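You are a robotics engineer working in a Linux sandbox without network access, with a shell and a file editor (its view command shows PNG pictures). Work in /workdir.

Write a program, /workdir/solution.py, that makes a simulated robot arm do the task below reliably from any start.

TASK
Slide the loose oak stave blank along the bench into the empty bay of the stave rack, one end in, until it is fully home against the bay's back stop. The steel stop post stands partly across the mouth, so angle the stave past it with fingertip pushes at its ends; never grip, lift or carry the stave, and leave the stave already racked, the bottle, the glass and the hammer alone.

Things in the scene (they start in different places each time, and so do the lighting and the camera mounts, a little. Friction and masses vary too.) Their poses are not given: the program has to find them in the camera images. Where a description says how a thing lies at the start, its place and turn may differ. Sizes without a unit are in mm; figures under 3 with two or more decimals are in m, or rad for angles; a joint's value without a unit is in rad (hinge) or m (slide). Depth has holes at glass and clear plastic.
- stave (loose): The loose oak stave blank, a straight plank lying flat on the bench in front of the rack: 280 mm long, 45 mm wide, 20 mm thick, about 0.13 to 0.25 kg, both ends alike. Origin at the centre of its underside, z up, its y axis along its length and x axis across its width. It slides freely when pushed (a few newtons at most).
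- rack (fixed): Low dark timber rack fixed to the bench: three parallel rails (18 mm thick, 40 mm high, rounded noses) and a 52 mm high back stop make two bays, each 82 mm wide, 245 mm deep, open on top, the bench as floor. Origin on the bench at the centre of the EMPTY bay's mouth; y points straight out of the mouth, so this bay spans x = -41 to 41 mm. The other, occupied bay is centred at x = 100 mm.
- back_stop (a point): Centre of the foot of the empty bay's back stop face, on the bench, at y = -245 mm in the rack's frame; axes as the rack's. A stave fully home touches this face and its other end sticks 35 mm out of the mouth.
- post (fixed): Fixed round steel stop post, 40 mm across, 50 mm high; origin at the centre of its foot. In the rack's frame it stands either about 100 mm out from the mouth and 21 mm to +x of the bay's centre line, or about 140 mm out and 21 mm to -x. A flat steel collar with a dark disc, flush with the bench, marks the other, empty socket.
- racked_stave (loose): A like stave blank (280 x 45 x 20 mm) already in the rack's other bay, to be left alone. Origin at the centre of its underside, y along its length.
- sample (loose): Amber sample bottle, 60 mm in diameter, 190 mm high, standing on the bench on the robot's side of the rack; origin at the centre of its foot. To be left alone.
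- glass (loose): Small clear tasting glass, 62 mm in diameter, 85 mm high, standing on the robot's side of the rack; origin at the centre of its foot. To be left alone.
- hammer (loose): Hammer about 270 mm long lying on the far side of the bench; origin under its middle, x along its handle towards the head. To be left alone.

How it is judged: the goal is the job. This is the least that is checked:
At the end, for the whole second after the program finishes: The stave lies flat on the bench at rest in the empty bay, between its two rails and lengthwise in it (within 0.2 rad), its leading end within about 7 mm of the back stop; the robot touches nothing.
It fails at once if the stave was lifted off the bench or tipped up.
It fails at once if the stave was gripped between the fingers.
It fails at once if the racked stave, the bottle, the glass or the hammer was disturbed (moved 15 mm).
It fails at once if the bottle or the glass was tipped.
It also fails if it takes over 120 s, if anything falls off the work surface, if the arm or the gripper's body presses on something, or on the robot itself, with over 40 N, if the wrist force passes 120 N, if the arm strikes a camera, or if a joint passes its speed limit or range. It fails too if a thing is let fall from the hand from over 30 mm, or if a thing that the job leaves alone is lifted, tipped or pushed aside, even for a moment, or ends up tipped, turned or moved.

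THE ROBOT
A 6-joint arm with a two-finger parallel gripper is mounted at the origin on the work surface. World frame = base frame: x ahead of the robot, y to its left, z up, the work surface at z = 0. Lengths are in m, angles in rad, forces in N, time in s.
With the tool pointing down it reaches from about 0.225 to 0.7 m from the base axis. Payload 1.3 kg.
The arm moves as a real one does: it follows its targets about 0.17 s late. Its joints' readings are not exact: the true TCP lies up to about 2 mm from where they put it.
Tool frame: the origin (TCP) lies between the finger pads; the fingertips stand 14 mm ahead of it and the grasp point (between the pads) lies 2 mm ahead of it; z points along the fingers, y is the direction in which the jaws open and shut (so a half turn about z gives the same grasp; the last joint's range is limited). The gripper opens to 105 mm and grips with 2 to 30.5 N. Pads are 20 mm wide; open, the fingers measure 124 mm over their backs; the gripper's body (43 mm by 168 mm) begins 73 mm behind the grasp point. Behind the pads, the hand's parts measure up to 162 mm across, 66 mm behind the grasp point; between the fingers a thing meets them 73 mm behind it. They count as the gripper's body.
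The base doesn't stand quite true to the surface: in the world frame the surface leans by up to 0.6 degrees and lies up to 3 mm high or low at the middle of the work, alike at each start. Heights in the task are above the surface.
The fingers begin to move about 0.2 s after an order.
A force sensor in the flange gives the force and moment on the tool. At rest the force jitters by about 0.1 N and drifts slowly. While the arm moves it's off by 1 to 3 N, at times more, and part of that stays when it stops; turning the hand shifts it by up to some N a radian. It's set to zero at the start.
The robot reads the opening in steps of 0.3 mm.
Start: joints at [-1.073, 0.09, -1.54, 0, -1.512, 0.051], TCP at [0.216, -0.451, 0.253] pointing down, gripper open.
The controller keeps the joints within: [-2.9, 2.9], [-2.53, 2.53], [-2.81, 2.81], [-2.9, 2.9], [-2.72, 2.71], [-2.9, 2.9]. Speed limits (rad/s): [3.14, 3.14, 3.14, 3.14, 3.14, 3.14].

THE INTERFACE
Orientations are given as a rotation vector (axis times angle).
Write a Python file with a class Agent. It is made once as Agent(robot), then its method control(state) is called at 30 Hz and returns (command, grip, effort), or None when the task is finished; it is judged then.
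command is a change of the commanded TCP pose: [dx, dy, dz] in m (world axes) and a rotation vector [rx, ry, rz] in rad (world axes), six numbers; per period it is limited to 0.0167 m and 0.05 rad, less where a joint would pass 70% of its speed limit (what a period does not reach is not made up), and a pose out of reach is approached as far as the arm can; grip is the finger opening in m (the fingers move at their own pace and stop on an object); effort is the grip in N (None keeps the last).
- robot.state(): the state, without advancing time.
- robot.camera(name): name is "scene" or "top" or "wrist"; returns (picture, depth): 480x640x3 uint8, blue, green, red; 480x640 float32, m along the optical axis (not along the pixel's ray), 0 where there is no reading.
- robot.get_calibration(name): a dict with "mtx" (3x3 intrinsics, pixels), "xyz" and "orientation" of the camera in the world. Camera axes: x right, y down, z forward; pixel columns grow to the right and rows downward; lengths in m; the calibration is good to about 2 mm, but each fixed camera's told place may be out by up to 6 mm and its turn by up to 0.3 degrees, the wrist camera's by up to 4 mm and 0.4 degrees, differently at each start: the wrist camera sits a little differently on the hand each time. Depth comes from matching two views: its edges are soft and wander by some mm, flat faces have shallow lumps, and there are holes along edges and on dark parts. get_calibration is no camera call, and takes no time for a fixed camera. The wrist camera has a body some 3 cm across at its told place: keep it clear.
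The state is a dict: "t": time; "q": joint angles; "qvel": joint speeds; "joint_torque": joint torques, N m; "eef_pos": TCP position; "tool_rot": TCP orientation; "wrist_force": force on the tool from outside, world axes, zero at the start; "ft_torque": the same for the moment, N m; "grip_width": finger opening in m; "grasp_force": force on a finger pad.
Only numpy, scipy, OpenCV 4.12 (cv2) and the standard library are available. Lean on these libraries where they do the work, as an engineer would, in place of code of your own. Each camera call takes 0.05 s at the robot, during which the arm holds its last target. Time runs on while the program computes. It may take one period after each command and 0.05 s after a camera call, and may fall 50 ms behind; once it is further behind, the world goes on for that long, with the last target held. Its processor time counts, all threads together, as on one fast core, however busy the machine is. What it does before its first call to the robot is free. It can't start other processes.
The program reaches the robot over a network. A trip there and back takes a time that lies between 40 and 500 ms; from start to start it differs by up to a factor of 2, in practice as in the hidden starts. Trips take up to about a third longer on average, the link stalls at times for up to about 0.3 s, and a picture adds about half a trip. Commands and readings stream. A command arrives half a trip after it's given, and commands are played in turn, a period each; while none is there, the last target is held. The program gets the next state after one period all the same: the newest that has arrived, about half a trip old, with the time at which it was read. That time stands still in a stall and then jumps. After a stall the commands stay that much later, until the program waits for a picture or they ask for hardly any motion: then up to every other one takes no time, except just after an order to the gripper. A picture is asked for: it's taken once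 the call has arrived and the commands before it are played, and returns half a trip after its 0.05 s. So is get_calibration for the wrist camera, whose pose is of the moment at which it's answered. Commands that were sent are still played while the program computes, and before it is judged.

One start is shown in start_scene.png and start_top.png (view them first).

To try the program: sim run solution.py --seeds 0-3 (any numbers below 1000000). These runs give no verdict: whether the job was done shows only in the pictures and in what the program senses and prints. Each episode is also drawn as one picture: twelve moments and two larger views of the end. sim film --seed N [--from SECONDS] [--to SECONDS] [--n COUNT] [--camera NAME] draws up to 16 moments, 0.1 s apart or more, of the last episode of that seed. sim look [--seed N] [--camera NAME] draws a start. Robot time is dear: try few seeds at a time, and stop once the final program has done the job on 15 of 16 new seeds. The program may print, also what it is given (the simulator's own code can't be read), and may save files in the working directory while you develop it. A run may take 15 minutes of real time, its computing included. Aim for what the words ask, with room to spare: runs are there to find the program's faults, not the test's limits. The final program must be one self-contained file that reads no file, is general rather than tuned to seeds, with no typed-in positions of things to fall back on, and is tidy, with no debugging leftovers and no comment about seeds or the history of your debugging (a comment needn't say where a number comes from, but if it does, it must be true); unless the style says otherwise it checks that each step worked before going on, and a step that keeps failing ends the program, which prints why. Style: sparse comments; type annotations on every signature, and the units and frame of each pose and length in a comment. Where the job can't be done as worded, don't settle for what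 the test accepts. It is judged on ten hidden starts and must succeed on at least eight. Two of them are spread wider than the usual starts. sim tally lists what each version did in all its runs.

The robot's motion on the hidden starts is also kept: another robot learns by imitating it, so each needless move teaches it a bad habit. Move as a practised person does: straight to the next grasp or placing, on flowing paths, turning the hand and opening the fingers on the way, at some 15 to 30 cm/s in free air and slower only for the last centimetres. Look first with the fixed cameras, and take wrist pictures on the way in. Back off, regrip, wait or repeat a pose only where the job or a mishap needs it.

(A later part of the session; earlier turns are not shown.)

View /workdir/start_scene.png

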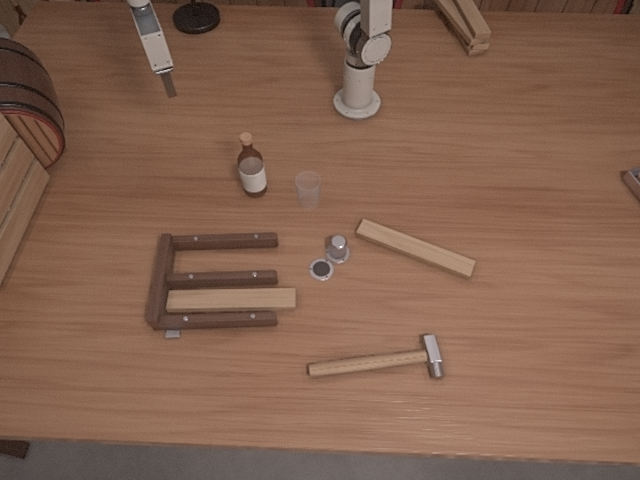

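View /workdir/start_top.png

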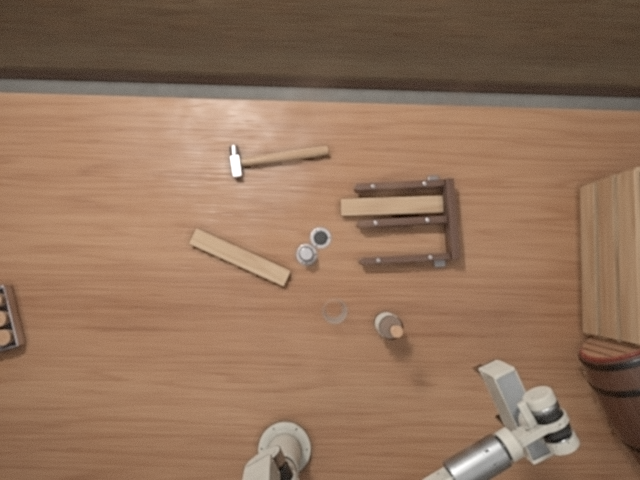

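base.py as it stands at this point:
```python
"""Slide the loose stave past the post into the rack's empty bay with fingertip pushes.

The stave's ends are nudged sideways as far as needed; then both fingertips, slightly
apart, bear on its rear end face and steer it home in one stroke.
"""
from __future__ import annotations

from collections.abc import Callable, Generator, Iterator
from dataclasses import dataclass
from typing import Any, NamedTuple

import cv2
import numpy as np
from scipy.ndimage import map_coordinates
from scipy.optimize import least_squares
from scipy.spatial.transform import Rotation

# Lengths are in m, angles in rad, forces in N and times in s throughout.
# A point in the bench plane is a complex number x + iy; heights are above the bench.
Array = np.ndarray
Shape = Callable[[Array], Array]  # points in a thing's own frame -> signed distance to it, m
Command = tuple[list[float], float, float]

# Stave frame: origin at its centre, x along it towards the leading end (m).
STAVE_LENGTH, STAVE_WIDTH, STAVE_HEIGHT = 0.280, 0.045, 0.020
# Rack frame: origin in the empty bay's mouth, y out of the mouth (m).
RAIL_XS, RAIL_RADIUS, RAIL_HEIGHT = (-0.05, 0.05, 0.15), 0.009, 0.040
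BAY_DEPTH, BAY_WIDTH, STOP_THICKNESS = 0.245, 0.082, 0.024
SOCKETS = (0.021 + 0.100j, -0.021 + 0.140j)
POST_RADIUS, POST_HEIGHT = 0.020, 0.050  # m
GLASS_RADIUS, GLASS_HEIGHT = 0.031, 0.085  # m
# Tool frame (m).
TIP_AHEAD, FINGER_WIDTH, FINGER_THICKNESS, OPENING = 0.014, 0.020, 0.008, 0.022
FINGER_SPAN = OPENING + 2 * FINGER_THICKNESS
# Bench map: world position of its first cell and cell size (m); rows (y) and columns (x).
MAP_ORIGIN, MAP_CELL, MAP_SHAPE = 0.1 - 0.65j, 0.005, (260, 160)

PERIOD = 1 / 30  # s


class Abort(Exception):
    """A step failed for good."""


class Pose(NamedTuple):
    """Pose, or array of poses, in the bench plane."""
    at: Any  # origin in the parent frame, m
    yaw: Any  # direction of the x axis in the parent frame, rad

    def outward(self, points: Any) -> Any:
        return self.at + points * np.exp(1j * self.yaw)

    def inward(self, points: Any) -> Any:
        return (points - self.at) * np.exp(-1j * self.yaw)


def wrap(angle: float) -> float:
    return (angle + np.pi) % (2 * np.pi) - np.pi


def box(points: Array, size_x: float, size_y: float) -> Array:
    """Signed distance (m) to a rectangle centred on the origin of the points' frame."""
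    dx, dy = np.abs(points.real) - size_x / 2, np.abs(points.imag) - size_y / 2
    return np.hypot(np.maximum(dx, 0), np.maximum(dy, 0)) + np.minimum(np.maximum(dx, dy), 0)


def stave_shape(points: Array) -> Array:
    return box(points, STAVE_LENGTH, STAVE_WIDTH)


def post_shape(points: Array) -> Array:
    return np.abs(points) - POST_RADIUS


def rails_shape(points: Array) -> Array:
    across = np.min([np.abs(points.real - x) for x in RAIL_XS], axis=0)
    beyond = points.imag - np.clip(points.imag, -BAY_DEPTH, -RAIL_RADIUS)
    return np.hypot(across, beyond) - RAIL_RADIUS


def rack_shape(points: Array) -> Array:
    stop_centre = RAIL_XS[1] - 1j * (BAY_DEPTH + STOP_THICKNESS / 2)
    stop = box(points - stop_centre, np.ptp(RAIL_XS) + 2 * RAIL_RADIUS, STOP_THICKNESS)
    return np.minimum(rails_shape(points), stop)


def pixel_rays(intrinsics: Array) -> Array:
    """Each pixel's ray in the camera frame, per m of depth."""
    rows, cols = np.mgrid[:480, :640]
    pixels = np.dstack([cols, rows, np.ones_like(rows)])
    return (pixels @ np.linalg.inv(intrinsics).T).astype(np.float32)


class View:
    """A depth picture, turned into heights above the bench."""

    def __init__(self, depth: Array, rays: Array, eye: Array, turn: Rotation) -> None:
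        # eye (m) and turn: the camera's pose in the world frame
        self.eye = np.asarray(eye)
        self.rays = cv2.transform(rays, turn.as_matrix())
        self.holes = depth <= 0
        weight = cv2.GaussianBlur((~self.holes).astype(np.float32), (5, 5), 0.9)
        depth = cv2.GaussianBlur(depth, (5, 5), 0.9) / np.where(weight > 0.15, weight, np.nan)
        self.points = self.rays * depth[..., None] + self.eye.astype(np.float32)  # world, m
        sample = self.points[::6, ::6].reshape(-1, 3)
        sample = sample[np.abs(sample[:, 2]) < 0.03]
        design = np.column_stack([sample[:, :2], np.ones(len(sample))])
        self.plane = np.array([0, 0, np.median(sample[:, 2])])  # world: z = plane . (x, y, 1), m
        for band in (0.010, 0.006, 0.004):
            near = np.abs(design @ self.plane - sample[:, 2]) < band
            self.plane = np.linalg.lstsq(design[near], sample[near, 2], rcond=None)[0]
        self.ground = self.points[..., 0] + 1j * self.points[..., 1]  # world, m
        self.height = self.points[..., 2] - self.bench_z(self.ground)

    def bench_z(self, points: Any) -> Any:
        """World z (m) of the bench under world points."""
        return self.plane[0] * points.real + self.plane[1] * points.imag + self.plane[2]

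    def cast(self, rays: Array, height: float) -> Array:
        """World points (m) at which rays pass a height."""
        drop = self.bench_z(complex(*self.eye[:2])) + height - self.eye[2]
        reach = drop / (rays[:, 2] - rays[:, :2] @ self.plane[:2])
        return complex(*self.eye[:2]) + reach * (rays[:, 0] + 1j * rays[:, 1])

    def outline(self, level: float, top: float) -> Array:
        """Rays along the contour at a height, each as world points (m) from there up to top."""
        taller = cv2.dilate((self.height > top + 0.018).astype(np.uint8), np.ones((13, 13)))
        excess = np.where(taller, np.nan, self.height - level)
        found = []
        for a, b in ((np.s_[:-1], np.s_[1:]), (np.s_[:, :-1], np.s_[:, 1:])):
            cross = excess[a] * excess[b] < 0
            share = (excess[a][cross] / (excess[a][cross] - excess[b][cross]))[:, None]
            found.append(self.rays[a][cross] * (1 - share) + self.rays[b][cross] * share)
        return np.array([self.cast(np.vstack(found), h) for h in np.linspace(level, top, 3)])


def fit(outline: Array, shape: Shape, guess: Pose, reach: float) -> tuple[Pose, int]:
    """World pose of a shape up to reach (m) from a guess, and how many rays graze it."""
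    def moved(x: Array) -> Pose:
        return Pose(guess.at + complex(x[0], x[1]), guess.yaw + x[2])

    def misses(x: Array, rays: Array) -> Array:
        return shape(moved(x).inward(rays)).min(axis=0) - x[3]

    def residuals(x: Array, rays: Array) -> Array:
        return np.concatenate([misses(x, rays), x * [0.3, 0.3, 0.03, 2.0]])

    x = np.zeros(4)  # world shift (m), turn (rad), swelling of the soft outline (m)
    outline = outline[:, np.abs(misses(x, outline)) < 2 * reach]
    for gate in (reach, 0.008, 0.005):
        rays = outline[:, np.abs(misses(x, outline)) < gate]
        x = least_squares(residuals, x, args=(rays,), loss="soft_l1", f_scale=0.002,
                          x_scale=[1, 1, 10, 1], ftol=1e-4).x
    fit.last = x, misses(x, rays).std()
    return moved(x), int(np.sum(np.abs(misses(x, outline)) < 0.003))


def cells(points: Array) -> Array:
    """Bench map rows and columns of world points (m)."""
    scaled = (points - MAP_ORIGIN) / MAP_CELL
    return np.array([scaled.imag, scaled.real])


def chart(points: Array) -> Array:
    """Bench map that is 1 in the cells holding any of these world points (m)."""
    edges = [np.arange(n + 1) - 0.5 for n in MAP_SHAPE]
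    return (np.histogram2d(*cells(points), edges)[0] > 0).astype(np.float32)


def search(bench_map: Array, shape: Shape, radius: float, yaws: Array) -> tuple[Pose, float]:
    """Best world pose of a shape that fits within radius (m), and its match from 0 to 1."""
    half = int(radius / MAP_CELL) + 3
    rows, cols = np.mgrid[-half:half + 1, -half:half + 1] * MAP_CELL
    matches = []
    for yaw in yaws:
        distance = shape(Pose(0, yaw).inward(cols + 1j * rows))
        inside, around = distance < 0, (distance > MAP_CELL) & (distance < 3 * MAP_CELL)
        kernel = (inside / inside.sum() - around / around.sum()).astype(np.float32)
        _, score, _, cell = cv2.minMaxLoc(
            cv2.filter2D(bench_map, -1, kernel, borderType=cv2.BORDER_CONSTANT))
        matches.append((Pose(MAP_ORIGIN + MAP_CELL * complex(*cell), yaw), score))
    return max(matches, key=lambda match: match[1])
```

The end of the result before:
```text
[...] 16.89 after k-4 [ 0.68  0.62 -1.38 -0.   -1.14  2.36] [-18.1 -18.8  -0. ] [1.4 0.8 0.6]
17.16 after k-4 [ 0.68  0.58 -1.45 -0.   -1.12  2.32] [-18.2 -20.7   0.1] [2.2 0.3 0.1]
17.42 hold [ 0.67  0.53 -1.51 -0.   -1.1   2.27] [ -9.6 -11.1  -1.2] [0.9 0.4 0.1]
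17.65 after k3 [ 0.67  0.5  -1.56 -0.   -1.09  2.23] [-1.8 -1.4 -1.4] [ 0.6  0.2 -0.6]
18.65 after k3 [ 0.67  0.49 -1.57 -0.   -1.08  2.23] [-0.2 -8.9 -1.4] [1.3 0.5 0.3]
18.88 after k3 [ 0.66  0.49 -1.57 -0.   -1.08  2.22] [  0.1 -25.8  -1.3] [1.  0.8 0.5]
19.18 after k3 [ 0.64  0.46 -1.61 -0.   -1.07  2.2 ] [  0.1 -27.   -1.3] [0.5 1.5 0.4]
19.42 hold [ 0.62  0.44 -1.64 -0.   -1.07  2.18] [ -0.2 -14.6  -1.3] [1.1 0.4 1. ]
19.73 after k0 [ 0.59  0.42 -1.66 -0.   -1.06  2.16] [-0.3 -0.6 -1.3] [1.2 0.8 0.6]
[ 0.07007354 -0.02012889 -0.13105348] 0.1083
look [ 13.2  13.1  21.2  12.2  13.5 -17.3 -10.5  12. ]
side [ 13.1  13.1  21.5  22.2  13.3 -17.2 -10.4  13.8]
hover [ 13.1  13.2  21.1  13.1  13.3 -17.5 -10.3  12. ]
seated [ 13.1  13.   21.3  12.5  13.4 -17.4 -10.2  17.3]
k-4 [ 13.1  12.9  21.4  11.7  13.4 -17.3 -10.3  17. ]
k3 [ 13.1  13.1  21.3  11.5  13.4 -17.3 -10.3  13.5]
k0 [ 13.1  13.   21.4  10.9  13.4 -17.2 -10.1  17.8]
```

```bash
cd /workdir; python3 - <<'E'
s=open('base.py').read()
s=s.replace("    fit.last = x, misses(x, rays).std()\n","")
s=s.replace('''PERIOD = 1 / 30  # s
''','''# Sliding model, as distances from the stave's centre along it (m).
NUDGE_SPOT = 0.120  # where a finger's back bears on the side
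NUDGE_PIVOT = 0.080  # the point that stays put meanwhile, towards the other end
STEER_POINT = 0.090  # the point that does not drift sideways in a push from behind
MAX_CURVATURE = 3.0  # rad/m, of that point's track
LEAD, REAR = 1, -1
NUDGE_ORDERS = (((),), ((LEAD,), (REAR,)), ((LEAD, REAR), (REAR, LEAD)),
                ((REAR, LEAD, REAR), (LEAD, REAR, LEAD)))
CURVATURE_KNOTS, STROKE_STEPS, NUDGE_STEPS = 9, 49, 10

MAX_REACH, MAX_WRIST_TURN = 0.74, 2.8  # m from the base axis; rad of the last joint
PUSH_HEIGHT, HOP_HEIGHT, LOOK_HEIGHT, TRAVEL_HEIGHT = 0.010, 0.050, 0.075, 0.215  # fingertips, m
ENTRY_GAP = 0.012  # m between the fingers and the stave on the way down
AIR_SPEED, NEAR_SPEED, PUSH_SPEED, TOUCH_SPEED, SEAT_SPEED = 0.28, 0.16, 0.11, 0.06, 0.02  # m/s
TURN_SPEED = 0.9  # rad/s
GRIP_EFFORT, SEATED_FORCE, JAM_FORCE = 25.0, 4.0, 14.0  # N
MAX_PUSHES = 8
PERIOD = 1 / 30  # s
''')
s=s.replace('''        return (points - self.at) * np.exp(-1j * self.yaw)
''','''        return (points - self.at) * np.exp(-1j * self.yaw)

    def shifted(self, offset: Any) -> Pose:
        """This pose moved by an offset in its own frame (m)."""
        return Pose(self.outward(offset), self.yaw)

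    def out_of(self, frame: Pose) -> Pose:
        return Pose(frame.outward(self.at), self.yaw + frame.yaw)

    def into(self, frame: Pose) -> Pose:
        return Pose(frame.inward(self.at), wrap(self.yaw - frame.yaw))

    def pick(self, index: Any) -> Pose:
        return Pose(self.at[index], self.yaw[index])
''')
s=s.replace('''def box(points: Array, size_x: float, size_y: float) -> Array:
    """Signed distance (m) to a rectangle centred on the origin of the points' frame."""
    dx, dy = np.abs(points.real) - size_x / 2, np.abs(points.imag) - size_y / 2
    return np.hypot(np.maximum(dx, 0), np.maximum(dy, 0)) + np.minimum(np.maximum(dx, dy), 0)
''','''def quadrant(x: Array, y: Array) -> Array:
    """Signed distance (m) to the region where x and y (m) are both negative."""
    return np.hypot(np.maximum(x, 0), np.maximum(y, 0)) + np.minimum(np.maximum(x, y), 0)


def box(points: Array, size_x: float, size_y: float) -> Array:
    """Signed distance (m) to a rectangle centred on the origin of the points' frame."""
    return quadrant(np.abs(points.real) - size_x / 2, np.abs(points.imag) - size_y / 2)
''')
s=s.replace('''STAVE_HEIGHT = 0.280, 0.045, 0.020
''','''STAVE_HEIGHT = 0.280, 0.045, 0.020
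LEAD_CORNERS = (STAVE_LENGTH + np.array([1j, -1j]) * STAVE_WIDTH) / 2
''')
s+='''

@dataclass
class Scene:
    """What stays put."""
    rack: Pose  # world frame
    post: complex  # rack frame, m
    room: Array  # bench map of the distance to anything that must be left alone, m
    rack_on_map: Pose  # world frame, as seen by the camera that made the map

    def room_at(self, points: Array) -> Array:
        """Free distance (m) around points in the rack frame."""
        return map_coordinates(self.room, cells(self.rack_on_map.outward(points)),
                               order=1, mode="nearest")


def find_stave(view: View, rack: Pose) -> Pose | None:
    """Rack-frame pose of the loose stave in a fixed camera's view; rack is in the world frame."""
    points = view.ground[np.abs(view.height - STAVE_HEIGHT) < 0.008]
    other_bay = np.mean(RAIL_XS[1:]) + 1j * (STAVE_LENGTH / 2 - BAY_DEPTH)  # rack frame, m
    points = points[box(rack.inward(points) - other_bay, BAY_WIDTH, STAVE_LENGTH) > 0.015]
    guess, score = search(chart(points), stave_shape, 0.145, np.radians(np.arange(0, 180, 5)))
    if score < 0.55:
        return None
    stave = fit(view.outline(0.010, STAVE_HEIGHT), stave_shape, guess, 0.015)[0].into(rack)
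    return Pose(stave.at, stave.yaw % np.pi - np.pi)


def track_stave(view: View, expected: Pose) -> Pose | None:
    """World pose of the stave from a wrist view of its rear end, near an expected world pose."""
    top = np.abs(view.height - STAVE_HEIGHT) < 0.004
    top[top] = stave_shape(expected.inward(view.ground[top])) < 0.04
    top = cv2.morphologyEx(top.astype(np.uint8), cv2.MORPH_OPEN, np.ones((9, 9)))
    count, labels, stats, _ = cv2.connectedComponentsWithStats(top)
    if count < 2:
        return None
    points = expected.inward(view.ground[labels == 1 + np.argmax(stats[1:, cv2.CC_STAT_AREA])])
    axis = Pose(points.mean(), np.angle(np.sum((points - points.mean()) ** 2)) / 2)
    guess = axis.shifted(axis.inward(points).real.min() + STAVE_LENGTH / 2).out_of(expected)
    stave, support = fit(view.outline(0.010, STAVE_HEIGHT), stave_shape, guess, 0.012)
    return stave if support > 200 else None


def survey(view: View) -> tuple[Scene, Pose] | None:
    """The scene and the stave's rack-frame pose, from a fixed camera's view."""
    raised = view.ground[(view.height > 0.03) & (view.height < 0.06)]
    guess, score = search(chart(raised), rack_shape, 0.32, np.radians(np.arange(-180, 180, 5)))
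    if score < 0.45:
        return None
    outline = view.outline(0.028, RAIL_HEIGHT)
    rack, _ = fit(outline, rack_shape, guess, 0.015)
    socket = max(rack.outward(np.array(SOCKETS)),
                 key=lambda centre: np.sum(post_shape(raised - centre) < 0))
    post, support = fit(view.outline(0.028, POST_HEIGHT), post_shape, Pose(socket, 0), 0.015)
    stave = find_stave(view, rack)
    if stave is None or support < 20:
        return None

    # Glass shows only as a large hole in the depth.
    _, labels, stats, _ = cv2.connectedComponentsWithStats(view.holes.astype(np.uint8))
    glassy = view.holes & (stats[labels, cv2.CC_STAT_AREA] > 40)
    things = np.concatenate([view.ground[view.height > 0.012],
                             view.cast(view.rays[glassy], GLASS_HEIGHT / 2)])
    local = rack.inward(things)
    known = np.min([rack_shape(local), box(local + 0.5j * BAY_DEPTH, BAY_WIDTH, BAY_DEPTH),
                    stave_shape(stave.inward(local)),
                    *(post_shape(local - centre) for centre in SOCKETS)], axis=0)
    free = (chart(things[known > 0.018]) == 0).astype(np.uint8)
    room = cv2.distanceTransform(free, cv2.DIST_L2, cv2.DIST_MASK_PRECISE) * np.float64(MAP_CELL)
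    return Scene(rack, rack.inward(post.at), room, rack), stave


def mount_error(points: Array) -> Array:
    """How far (tool frame, m) the wrist camera's points show the fingers from where they are."""
    points = points[np.all(np.abs(points) < [0.02, FINGER_SPAN / 2 + 0.008, 0.025], axis=1)]
    if len(points) < 300:
        return np.zeros(3)
    face = points[np.abs(points[:, 0] - np.percentile(points[:, 0], 85)) < 0.001]
    error = [np.median(face[:, 0]) - FINGER_WIDTH / 2,
             np.percentile(face[:, 1], [1, 99]).mean(),
             np.percentile(face[:, 2], 99.5) - TIP_AHEAD]
    return np.clip(error, -0.005, 0.005)


class Push(NamedTuple):
    """One push, in the rack frame; the last array axis runs along it."""
    stave: Pose
    hand: Pose
    entry: Pose  # where the hand comes down
    away: Any  # unit vector from the stave to the fingers, stave frame

    def pick(self, index: int) -> Push:
        return Push(self.stave.pick(index), self.hand.pick(index), self.entry.pick((index, 0)),
                    self.away[index, 0])


def nudge(start: Pose, end: int, angle: Array) -> Push:
    """Side pushes at one end that turn the stave by each angle; start is in the rack frame."""
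    yaw = start.yaw + angle * np.linspace(0, 1, NUDGE_STEPS)
    stave = Pose(start.outward(-end * NUDGE_PIVOT), yaw).shifted(end * NUDGE_PIVOT)
    away = np.where(end * angle > 0, -1j, 1j)
    hand = stave.shifted(end * NUDGE_SPOT + away * (STAVE_WIDTH + FINGER_SPAN) / 2)
    return Push(stave, hand, hand.pick(np.s_[:, :1]).shifted(away * ENTRY_GAP), away)


def stroke(start: Pose, knots: Array) -> Push:
    """Pushes from behind to the back stop, one per row of curvatures (rad/m); rack frame."""
    first = start.outward(STEER_POINT)
    step = (first.imag + BAY_DEPTH - STAVE_LENGTH / 2 + STEER_POINT) / (STROKE_STEPS - 1)
    places = np.linspace(0, CURVATURE_KNOTS - 1, STROKE_STEPS)
    curvature = knots @ np.maximum(1 - np.abs(places - np.arange(CURVATURE_KNOTS)[:, None]), 0)
    yaw = start.yaw + step * cumulative_trapezoid(curvature, initial=0)
    slope = np.tan(np.clip(yaw + np.pi / 2, -1.3, 1.3))
    track = first + step * cumulative_trapezoid(slope - 1j, initial=0)
    stave = Pose(track, yaw).shifted(-STEER_POINT)
    hand = stave.shifted(-(STAVE_LENGTH + FINGER_WIDTH) / 2)
    return Push(stave, hand, hand.pick(np.s_[:, :1]).shifted(-ENTRY_GAP), -np.ones((len(knots), 1)))


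def roll_out(start: Pose, ends: tuple[int, ...], trials: Array) -> list[Push]:
    """The pushes from a rack-frame start; a trial is its nudge angles, then its curvatures."""
    pushes = []
    for i, end in enumerate(ends):
        pushes.append(nudge(start, end, trials[:, i:i + 1]))
        start = pushes[-1].stave.pick(np.s_[:, -1:])
    return pushes + [stroke(start, trials[:, len(ends):])]


def passing_margin(stave: Pose, centre: complex, radius: float) -> Array:
    """Spare room (m) as stave and fingers pass a disc on its inner side; all in the rack frame."""
    disc = stave.inward(centre)
    along = np.abs(disc.real + FINGER_WIDTH / 2) - (STAVE_LENGTH + FINGER_WIDTH) / 2
    gap = quadrant(along, np.sign(centre.real) * disc.imag - STAVE_WIDTH / 2) - radius
    # The leading end could jam where a flank would only brush, so it gets more room.
    return gap - np.interp(disc.real, [0.04, 0.12], [0.008, 0.014])


def shortfalls(scene: Scene, pushes: list[Push]) -> Array:
    """By how much (m) each trial misses each clearance and limit."""
    margins = []
    for push in pushes:
        hand = Pose(*(np.hstack(part) for part in zip(push.entry, push.hand)))
        world = hand.out_of(scene.rack)
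        sparse = push.stave.pick(np.s_[:, ::3])
        spine = sparse.outward(np.linspace(-0.13, 0.13, 7)[:, None, None])
        margins += [scene.room_at(spine).min(axis=0) - STAVE_WIDTH / 2 - 0.012,
                    scene.room_at(hand.at) - FINGER_SPAN / 2 - 0.016,
                    MAX_REACH - np.abs(world.at),
                    0.1 * (MAX_WRIST_TURN - np.abs(np.angle(world.at) - world.yaw))]
        if push is not pushes[-1]:
            for centre, radius in ((scene.post, POST_RADIUS), *NOSES):
                margins += [stave_shape(push.stave.inward(centre)) - radius - 0.006,
                            box(hand.inward(centre), FINGER_WIDTH, FINGER_SPAN) - radius - 0.008]
    stave = pushes[-1].stave
    margins += [passing_margin(stave, *disc) for disc in ((scene.post, POST_RADIUS), *NOSES)]
    for corner in stave.outward(LEAD_CORNERS[:, None, None]):
        margins.append(quadrant(BAY_WIDTH / 2 - np.abs(corner.real), corner.imag) - 0.007)
    return np.maximum(-np.hstack(margins), 0)


def optimise(scene: Scene, start: Pose, ends: tuple[int, ...]) -> tuple[float, list[Push]]:
    """The worst shortfall (m) and the pushes for one order of nudges from a rack-frame start."""
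    count = len(ends)

    def residuals(trials: Array) -> Array:
        pushes = roll_out(start, ends, trials)
        askew = pushes[-1].stave.yaw[:, -1:] + np.pi / 2
        return np.hstack([1000 * shortfalls(scene, pushes), 30 * askew, 2 * trials[:, :count],
                          0.4 * trials[:, count:], 0.4 * np.diff(trials[:, count:])])

    def jacobian(x: Array) -> Array:
        values = residuals(np.vstack([x, x + 1e-5 * np.eye(len(x))]))
        return (values[1:] - values[0]).T / 1e-5

    # First guess: each nudge brings its end to the line from mid-bay through the gap by the post.
    gap = scene.post - np.sign(scene.post.real) * (POST_RADIUS + STAVE_WIDTH / 2 + 0.014)
    lane = Pose(gap, np.angle(-0.5j * BAY_DEPTH - gap))
    guess, pose = np.zeros(count + CURVATURE_KNOTS), start
    for i, end in enumerate(ends):
        lever = NUDGE_PIVOT + (STAVE_LENGTH / 2 if i == count - 1 else NUDGE_PIVOT)
        pivot = pose.shifted(-end * NUDGE_PIVOT).into(lane)
        guess[i] = np.arcsin(np.clip(-end * pivot.at.imag / lever, -0.6, 0.6)) - pivot.yaw
        pose = nudge(pose, end, guess[None, i:i + 1]).stave.pick((0, -1))
    limit = np.r_[np.full(count, np.pi), np.full(CURVATURE_KNOTS, MAX_CURVATURE)]
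    x = least_squares(lambda x: residuals(x[None])[0], guess, jacobian, bounds=(-limit, limit),
                      x_scale=np.r_[np.full(count, 0.05), np.ones(CURVATURE_KNOTS)],
                      ftol=3e-3, max_nfev=30).x
    pushes = roll_out(start, ends, x[None])
    return shortfalls(scene, pushes).max(), [push.pick(0) for push in pushes]


def plan(scene: Scene, start: Pose) -> list[Push]:
    """The fewest pushes that take the stave home from a rack-frame pose with room to spare."""
    options = []
    for orders in NUDGE_ORDERS:
        for ends in orders:
            shortfall, pushes = optimise(scene, start, ends)
            if shortfall < (0.002 if ends else 0.004):
                return pushes
            options.append((shortfall, pushes))
    shortfall, pushes = min(options, key=lambda option: option[0] + 0.001 * len(option[1]))
    if shortfall > 0.010:
        raise Abort("there is no clear way into the bay")
    return pushes


def tool_turn(yaw: float) -> Rotation:
    """World orientation of the tool pointing down with its x axis at a world yaw."""
    return Rotation.from_euler("ZX", [yaw, np.pi])


def waypoint(hand: Pose, tips_z: float, speed: float) -> list[float]:
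    """TCP x, y, z (world, m), yaw and the speed of the leg there (m/s), for a world hand pose."""
    return [hand.at.real, hand.at.imag, tips_z + TIP_AHEAD, hand.yaw, speed]


class Agent:
    def __init__(self, robot: Any) -> None:
        cv2.setNumThreads(1)
        self.robot = robot
        self.state: dict[str, Any] = {}
        self.script = self.run()

        camera = robot.get_calibration("wrist")
        state = robot.state()
        self.turn = Rotation.from_rotvec(state["tool_rot"])  # commanded, world frame
        ahead = self.turn.apply([1, 0, 0])
        # Commanded TCP x, y, z (world, m) and yaw.
        self.target = np.r_[state["eef_pos"], np.arctan2(ahead[1], ahead[0])]
        # The wrist camera's pose in the tool frame (m).
        self.wrist_eye = self.turn.inv().apply(camera["xyz"] - self.target[:3])
        self.wrist_turn = self.turn.inv() * Rotation.from_rotvec(camera["orientation"])
        self.wrist_rays = pixel_rays(camera["mtx"])
        self.free_force = np.zeros(3)  # world axes, as last read touching nothing

    def control(self, state: dict[str, Any]) -> Command | None:
        self.state = state
        try:
            return next(self.script, None)
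        except Abort as reason:
            print(f"Stopped: {reason}.")
            return None

    def run(self) -> Iterator[Command]:
        found = survey(self.fixed_view("top")) or survey(self.fixed_view("scene"))
        if found is None:
            raise Abort("the fixed cameras do not show the rack, the post and the stave")
        scene, stave = found  # stave: rack frame
        view = yield from self.sight_rack(scene, stave)
        mouth_z = view.bench_z(scene.rack.at)  # world, m

        for _ in range(MAX_PUSHES):
            push, *later = plan(scene, stave)
            bench_z = view.bench_z(scene.rack.outward(push.entry.at))  # world, m
            if later:
                done = yield from self.push_aside(scene.rack, push, bench_z)
            else:
                done = yield from self.push_home(scene.rack, push, bench_z, mouth_z)
                bench_z = mouth_z
            view, stave = yield from self.leave_and_look(scene.rack, push, later, done, bench_z)
            if done and not later and self.is_home(stave):
                print("The stave is home.")
                return
        raise Abort(f"the stave is not home after {MAX_PUSHES} pushes")

    @staticmethod
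    def is_home(stave: Pose) -> bool:
        """Whether a rack-frame pose lies lengthwise in the bay, against the back stop."""
        corners = stave.outward(LEAD_CORNERS)
        return bool(corners.imag.min() < 0.004 - BAY_DEPTH and abs(stave.at.real) < BAY_WIDTH / 2
                    and abs(stave.yaw + np.pi / 2) < 0.16)

    def sight_rack(self, scene: Scene, stave: Pose) -> Generator[Command, None, View]:
        """On the way to the stave (rack frame), place rack and post with the wrist camera."""
        across = np.clip(stave.outward(STAVE_LENGTH / 2).real, -0.04, 0.04)  # rack frame, m
        spot = Pose(across + 0.13j, (stave.yaw - np.pi / 2) / 2).out_of(scene.rack)
        yield from self.glide([waypoint(spot, TRAVEL_HEIGHT, AIR_SPEED)])
        view = yield from self.wrist_view()
        post, post_support = fit(view.outline(0.028, POST_HEIGHT), post_shape,
                                 scene.rack.shifted(scene.post), 0.025)
        guess = Pose(post.at, scene.rack.yaw).shifted(-scene.post)
        rack, rack_support = fit(view.outline(0.028, RAIL_HEIGHT), rack_shape, guess, 0.010)
        if post_support < 40:
            raise Abort("the wrist camera does not show the post where the fixed camera did")
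        scene.rack = Pose(rack.at, guess.yaw) if rack_support > 80 else guess
        scene.post = scene.rack.inward(post.at)
        return view

    def come_down(self, rack: Pose, push: Push, bench_z: float) -> list[list[float]]:
        """Waypoints to a push's first touch; rack and bench_z (m) are in the world frame."""
        entry = push.entry.out_of(rack)
        return [waypoint(entry, bench_z + POST_HEIGHT + 0.015, AIR_SPEED),
                waypoint(entry, bench_z + PUSH_HEIGHT, NEAR_SPEED),
                waypoint(push.hand.pick(0).out_of(rack), bench_z + PUSH_HEIGHT, TOUCH_SPEED)]

    def push_aside(self, rack: Pose, push: Push, bench_z: float) -> Generator[Command, None, bool]:
        """Make a nudge; rack and bench_z (m) are in the world frame. False if it jammed."""
        way = self.come_down(rack, push, bench_z)
        way += [waypoint(push.hand.pick(i).out_of(rack), bench_z + PUSH_HEIGHT, PUSH_SPEED)
                for i in range(1, NUDGE_STEPS)]
        return (yield from self.glide(way, JAM_FORCE))

    def push_home(self, rack: Pose, push: Push, bench_z: float,
                  mouth_z: float) -> Generator[Command, None, bool]:
        """Make the stroke; rack and the z's (m) are in the world frame. True if it met a stop."""
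        hand = push.hand.out_of(rack)
        tips_z = np.linspace(bench_z, mouth_z, STROKE_STEPS) + PUSH_HEIGHT
        short = push.stave.pick(-1).outward(LEAD_CORNERS).imag.min() + BAY_DEPTH  # m
        home = hand.pick(-1).shifted(short)
        way = self.come_down(rack, push, bench_z)
        way += [waypoint(hand.pick(i), tips_z[i], PUSH_SPEED)
                for i in range(1, STROKE_STEPS) if abs(hand.at[i] - home.at) > 0.015]
        way.append(waypoint(home.shifted(-0.005), tips_z[-1], TOUCH_SPEED))
        for press in np.arange(0.001, 0.010, 0.0015):  # m past the back stop's expected place
            way.append(waypoint(home.shifted(press), tips_z[-1], SEAT_SPEED))
            if not (yield from self.glide(way, JAM_FORCE)):
                return abs(complex(*self.target[:2]) - home.at) < 0.010
            if (yield from self.feel_stop()):
                return True
            way = []
        return False

    def feel_stop(self) -> Generator[Command, None, bool]:
        """Hold until the delayed readings show the stave resisting, or the hand at rest."""
        ahead = self.turn.apply([1, 0, 0])
        resting = 0
        for _ in range(45):
            if (self.free_force - self.state["wrist_force"]) @ ahead > SEATED_FORCE:
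                return True
            resting += (self.target[:3] - self.state["eef_pos"]) @ ahead < 0.0008
            if resting > 5:
                break
            yield self.command(self.target)
        return False

    def leave_and_look(self, rack: Pose, push: Push, later: list[Push], done: bool,
                       bench_z: float) -> Generator[Command, None, tuple[View, Pose]]:
        """Rise from a push, head for the next and measure the stave's rack-frame pose."""
        # rack and bench_z (m): world frame
        hand = Pose(complex(*self.target[:2]), self.target[3])
        reached = np.argmin(np.abs(rack.outward(push.hand.at) - hand.at))
        expected = push.stave.pick(reached).out_of(rack)
        clear = hand.shifted(push.away * 0.008)
        spot = expected.shifted(-STAVE_LENGTH / 2) if later else clear
        if done and later and expected.inward(rack.outward(later[0].entry.at)).real < 0:
            spot = later[0].entry.out_of(rack)
        yield from self.glide([
            waypoint(hand.shifted(push.away * 0.006), self.target[2] - TIP_AHEAD, TOUCH_SPEED),
            waypoint(clear, bench_z + HOP_HEIGHT, NEAR_SPEED),
            waypoint(spot, bench_z + LOOK_HEIGHT, AIR_SPEED)])
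        view = yield from self.wrist_view()
        seen = track_stave(view, expected)
        stave = seen.into(rack) if seen else find_stave(self.fixed_view("scene"), rack)
        if stave is None:
            raise Abort("the cameras lost the stave")
        return view, stave

    def fixed_view(self, name: str) -> View:
        camera = self.robot.get_calibration(name)
        return View(self.robot.camera(name)[1], pixel_rays(camera["mtx"]), camera["xyz"],
                    Rotation.from_rotvec(camera["orientation"]))

    def wrist_view(self) -> Generator[Command, None, View]:
        for _ in range(5):  # the arm is still catching up with its target
            yield self.command(self.target)
        depth = self.robot.camera("wrist")[1]
        state = self.robot.state()
        self.free_force = np.array(state["wrist_force"])
        close = (depth > 0) & (depth < np.linalg.norm(self.wrist_eye) + 0.03)
        near_hand = self.wrist_turn.apply(self.wrist_rays[close] * depth[close, None])
        eye = self.wrist_eye - mount_error(near_hand + self.wrist_eye)  # tool frame, m
        turn = Rotation.from_rotvec(state["tool_rot"])
        return View(depth, self.wrist_rays, state["eef_pos"] + turn.apply(eye),
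                    turn * self.wrist_turn)

    def glide(self, way: list[list[float]],
              max_force: float = np.inf) -> Generator[Command, None, bool]:
        """Flow through waypoints with rounded corners. False if too much force cut it short."""
        points = np.vstack([self.target, np.array(way)[:, :4]])
        legs = np.diff(points, axis=0)
        durations = np.maximum(np.linalg.norm(legs[:, :3], axis=1) / np.array(way)[:, 4],
                               np.abs(legs[:, 3]) / TURN_SPEED)
        arrivals = np.r_[0, np.cumsum(durations)]
        window = np.hanning(13)[1:-1]
        ticks = np.arange(2 - len(window), arrivals[-1] / PERIOD + len(window)) * PERIOD
        path = [np.convolve(np.interp(ticks, arrivals, values), window / window.sum(), "valid")
                for values in points.T]
        for target in np.transpose(path):
            if np.linalg.norm(self.state["wrist_force"] - self.free_force) > max_force:
                yield from self.glide([[*self.state["eef_pos"], self.target[3], AIR_SPEED]])
                return False
            yield self.command(target)
        return True

    def command(self, target: Array) -> Command:
        """The step to a TCP x, y, z (world, m) and yaw."""
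        turn = tool_turn(target[3])
        step = [*(target[:3] - self.target[:3]), *(turn * self.turn.inv()).as_rotvec()]
        self.target, self.turn = target, turn
        return step, OPENING, GRIP_EFFORT
'''
s=s.replace("from scipy.ndimage","from scipy.integrate import cumulative_trapezoid\nfrom scipy.ndimage")
s=s.replace("SOCKETS = (0.021","NOSES = tuple((x - 1j * RAIL_RADIUS, RAIL_RADIUS) for x in RAIL_XS[:2])  # centre, radius\nSOCKETS = (0.021")
s=s.replace("GLASS_RADIUS, GLASS_HEIGHT = 0.031, 0.085","GLASS_HEIGHT = 0.085")
s=s.replace('''NUDGE_ORDERS = (((),), ((LEAD,), (REAR,)), ((LEAD, REAR), (REAR, LEAD)),
                ((REAR, LEAD, REAR), (LEAD, REAR, LEAD)))''','''NUDGE_ORDERS = ((), (LEAD,), (REAR,), (LEAD, REAR), (REAR, LEAD),
                (REAR, LEAD, REAR), (LEAD, REAR, LEAD))''')
s=s.replace('''    for orders in NUDGE_ORDERS:
        for ends in orders:
            shortfall, pushes = optimise(scene, start, ends)
            if shortfall < (0.002 if ends else 0.004):
                return pushes
            options.append((shortfall, pushes))
''','''    for ends in NUDGE_ORDERS:
        shortfall, pushes = optimise(scene, start, ends)
        if shortfall < (0.002 if ends else 0.004):
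            return pushes
        options.append((shortfall, pushes))
''')
open('solution.py','w').write(s)
E
cat > mc.py <<'E'
from solution import *
import solution as S,time,sys,collections
rng=np.random.default_rng(0);w=float(sys.argv[1]);cnt=collections.Counter();ims=[]
for i in range(int(sys.argv[2])):
    rack=Pose(.48-.12j,rng.uniform(-.15,.15))
    post=SOCKETS[i%2]+complex(rng.uniform(-.003,.003),rng.uniform(-.006,.006))
    st=Pose(complex(rng.uniform(-.025,.025)*w,.327+rng.uniform(-.013,.013)*w),-np.pi/2+rng.uniform(-.52,.52)*w)
    if stave_shape(st.inward(np.array(post)))<.024:continue
    sc=Scene(rack,post,np.ones(MAP_SHAPE),rack);t=time.time()
    try:P=plan(sc,st)
    except Abort:print(i,'ABORT',np.round(st,3),np.round(post,3),[round(optimise(sc,st,e)[0]*1000,1) for e in NUDGE_ORDERS]);continue
    t=time.time()-t
    k=''.join('L' if p.stave.pick(0).inward(p.entry.at).real>0 else 'T' for p in P[:-1]);cnt[k]+=1
    sf=optimise(sc,st,tuple(1 if c=='L' else -1 for c in k))[0]
    if i<24 or sf>.004 or len(k)>2:print(i,'AB'[i%2],np.round(st.at,3),round(np.degrees(st.yaw)+90),k,[round(np.degrees(p.stave.yaw[-1]-p.stave.yaw[0])) for p in P],'sf',round(sf*1000,1),'end',round(P[-1].stave.yaw[-1]+np.pi/2,3),'t',round(t,2))
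    if len(ims)<16:
        o=np.full((850,400,3),255,'u1');px=lambda p:np.int32(np.c_[200+np.real(p)*1000,270+np.imag(p)*1000])
        y,x=np.mgrid[:850,:400];g=(x-200+1j*(y-270))/1000;o[(rack_shape(g)<0)|(post_shape(g-post)<0)]=60
        for p,c in zip(P[::-1],[(0,160,0),(255,0,0),(0,140,255),(200,0,200)]):
            for j in range(0,len(p.stave.at),3):cv2.polylines(o,[px(p.stave.pick(j).outward(np.r_[LEAD_CORNERS,-LEAD_CORNERS]))],True,c)
            cv2.polylines(o,[px(np.r_[p.entry.at,p.hand.at])],False,(0,0,255),3)
        ims.append(cv2.resize(o,None,fx=.6,fy=.6,interpolation=cv2.INTER_AREA))
print(cnt);cv2.imwrite('m.png',np.vstack([np.hstack(ims[:8]),np.hstack(ims[8:16])]))
E
OMP_NUM_THREADS=1 python3 mc.py 1 100
```

View /workdir/m.png

```text
0 A (-0.024+0.335j) 25 L [-25, 5] sf 7.3 end 0.071 t 0.33
1 B (0.022+0.335j) -30 L [27, 2] sf 3.7 end -0.001 t 0.27
2 A (-0.016+0.336j) 2 L [-10, 11] sf 7.4 end 0.057 t 0.31
3 B (-0.019+0.331j) 9 L [8, -17] sf 4.2 end -0.001 t 0.22
4 A (0.024+0.332j) 9 L [-23, 17] sf 6.4 end 0.046 t 0.34
5 B (0.011+0.328j) -11 L [17, -6] sf 3.5 end -0.001 t 0.27
6 A (-0.007+0.329j) -11  [13] sf 5.2 end 0.04 t 0.26
7 B (0.02+0.32j) 7  [-7] sf 3.2 end -0.001 t 0.02
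8 A (-0.013+0.337j) -26 T [25, 4] sf 5.7 end 0.044 t 0.24
9 B (0.015+0.32j) -27 L [27, 0] sf 2.7 end 0.0 t 0.37
10 A (0.004+0.322j) 10 L [-20, 14] sf 7.8 end 0.071 t 0.4
11 B (-0.02+0.33j) 25 T [-8, -18] sf 4.8 end 0.001 t 0.33
12 A (-0.004+0.33j) 30 L [-32, 5] sf 5.4 end 0.049 t 0.29
13 B (-0+0.328j) 17 L [-2, -15] sf 3.0 end 0.0 t 0.27
14 A (0.022+0.317j) 14 L [-25, 14] sf 6.1 end 0.048 t 0.31
15 B (0.018+0.34j) 27 L [-12, -15] sf 4.9 end -0.002 t 0.23
16 A (0.016+0.326j) -16  [18] sf 5.8 end 0.039 t 0.27
17 B (0.002+0.326j) 26 T [-21, -5] sf 4.4 end -0.002 t 0.31
18 A (-0.024+0.333j) -29 L [15, 17] sf 5.8 end 0.05 t 0.26
19 B (-0.022+0.336j) -26 L [34, -8] sf 2.9 end 0.0 t 0.27
20 A (0.003+0.321j) -15  [18] sf 6.3 end 0.047 t 0.23
21 B (-0.011+0.329j) 3 L [10, -14] sf 3.3 end -0.001 t 0.24
22 A (-0.004+0.335j) 8 L [-17, 13] sf 6.6 end 0.059 t 0.24
23 B (0.005+0.336j) -21 L [25, -4] sf 3.0 end -0.0 t 0.25
24 A (0.016+0.325j) 20 L [-29, 13] sf 5.8 end 0.06 t 0.27
26 A (-0.022+0.324j) -4  [7] sf 7.1 end 0.054 t 0.29
27 B (-0.01+0.321j) 22 T [-6, -16] sf 4.2 end 0.0 t 0.28
28 A (0.025+0.322j) -19 TL [38, -21, 5] sf 6.5 end 0.059 t 0.23
30 A (0.009+0.333j) -20 T [3, 21] sf 8.0 end 0.067 t 0.25
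31 B (0.004+0.319j) 2 L [9, -11] sf 4.1 end -0.002 t 0.23
32 A (0.004+0.314j) 16 L [-24, 10] sf 7.2 end 0.05 t 0.29
34 A (-0.021+0.327j) 15 L [-18, 6] sf 5.8 end 0.044 t 0.23
36 A (0.013+0.338j) -22 T [5, 20] sf 6.6 end 0.046 t 0.25
38 A (-0.002+0.327j) 17 L [-23, 9] sf 6.7 end 0.055 t 0.23
40 A (-0.001+0.335j) 6 L [-15, 12] sf 5.3 end 0.042 t 0.22
41 B (0.017+0.324j) -10 L [15, -5] sf 4.6 end -0.002 t 0.22
42 A (-0.004+0.337j) -25 L [7, 20] sf 5.9 end 0.051 t 0.18
44 A (-0.019+0.325j) -30 L [14, 19] sf 6.6 end 0.057 t 0.22
45 B (0.01+0.335j) 29 T [-28, -1] sf 4.6 end -0.002 t 0.22
46 A (0.024+0.327j) 15 L [-27, 15] sf 6.3 end 0.046 t 0.25
48 A (-0.021+0.326j) -4  [8] sf 7.7 end 0.065 t 0.24
50 A (0.011+0.329j) 19 L [-27, 12] sf 6.7 end 0.066 t 0.19
52 A (-0.019+0.333j) -13  [16] sf 7.2 end 0.052 t 0.29
54 A (0.009+0.323j) -10 TL [29, -20, 5] sf 7.0 end 0.067 t 0.27
56 A (0.003+0.314j) 13 L [-21, 12] sf 6.6 end 0.062 t 0.27
58 A (-0.017+0.329j) 12 L [-17, 8] sf 5.1 end 0.039 t 0.3
60 A (-0.012+0.316j) -29 T [30, 2] sf 6.2 end 0.055 t 0.26
62 A (0.011+0.316j) -9 TL [31, -22, 3] sf 5.7 end 0.05 t 0.28
64 A (-0.002+0.335j) 11 L [-19, 11] sf 5.9 end 0.052 t 0.29
66 A (-0.005+0.319j) 26 L [-30, 8] sf 7.4 end 0.065 t 0.34
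68 A (0.011+0.339j) 4 L [-17, 15] sf 6.1 end 0.043 t 0.32
70 A (-0.016+0.329j) 2 L [-10, 11] sf 6.8 end 0.054 t 0.27
71 B (0.006+0.325j) 7 L [4, -11] sf 4.3 end -0.002 t 0.27
72 A (0.001+0.326j) -13  [16] sf 6.3 end 0.05 t 0.21
74 A (-0.001+0.321j) -20 T [12, 11] sf 5.7 end 0.051 t 0.23
76 A (0.019+0.337j) -27 T [9, 22] sf 7.4 end 0.064 t 0.25
78 A (-0.021+0.328j) -18 T [17, 4] sf 6.0 end 0.056 t 0.18
80 A (-0.007+0.331j) 10 L [-18, 11] sf 6.3 end 0.054 t 0.27
82 A (-0.006+0.329j) 29 L [-32, 6] sf 6.1 end 0.053 t 0.27
83 B (0.019+0.338j) -14 L [17, -3] sf 4.5 end -0.002 t 0.26
84 A (0.024+0.337j) 27 L [-36, 12] sf 7.0 end 0.064 t 0.21
86 A (-0.016+0.322j) 4 L [-11, 10] sf 5.8 end 0.052 t 0.24
88 A (0.014+0.336j) -14  [17] sf 7.4 end 0.043 t 0.27
90 A (0.005+0.333j) -21 T [6, 18] sf 7.0 end 0.058 t 0.25
92 A (-0.012+0.336j) -14  [17] sf 7.0 end 0.057 t 0.23
94 A (-0.017+0.335j) -28 L [12, 20] sf 7.5 end 0.061 t 0.2
96 A (0.006+0.331j) 10 L [-20, 14] sf 6.9 end 0.059 t 0.31
98 A (-0.001+0.337j) -2 L [-10, 15] sf 6.6 end 0.048 t 0.19
Counter({'L': 69, 'T': 16, '': 11, 'TL': 4})
```

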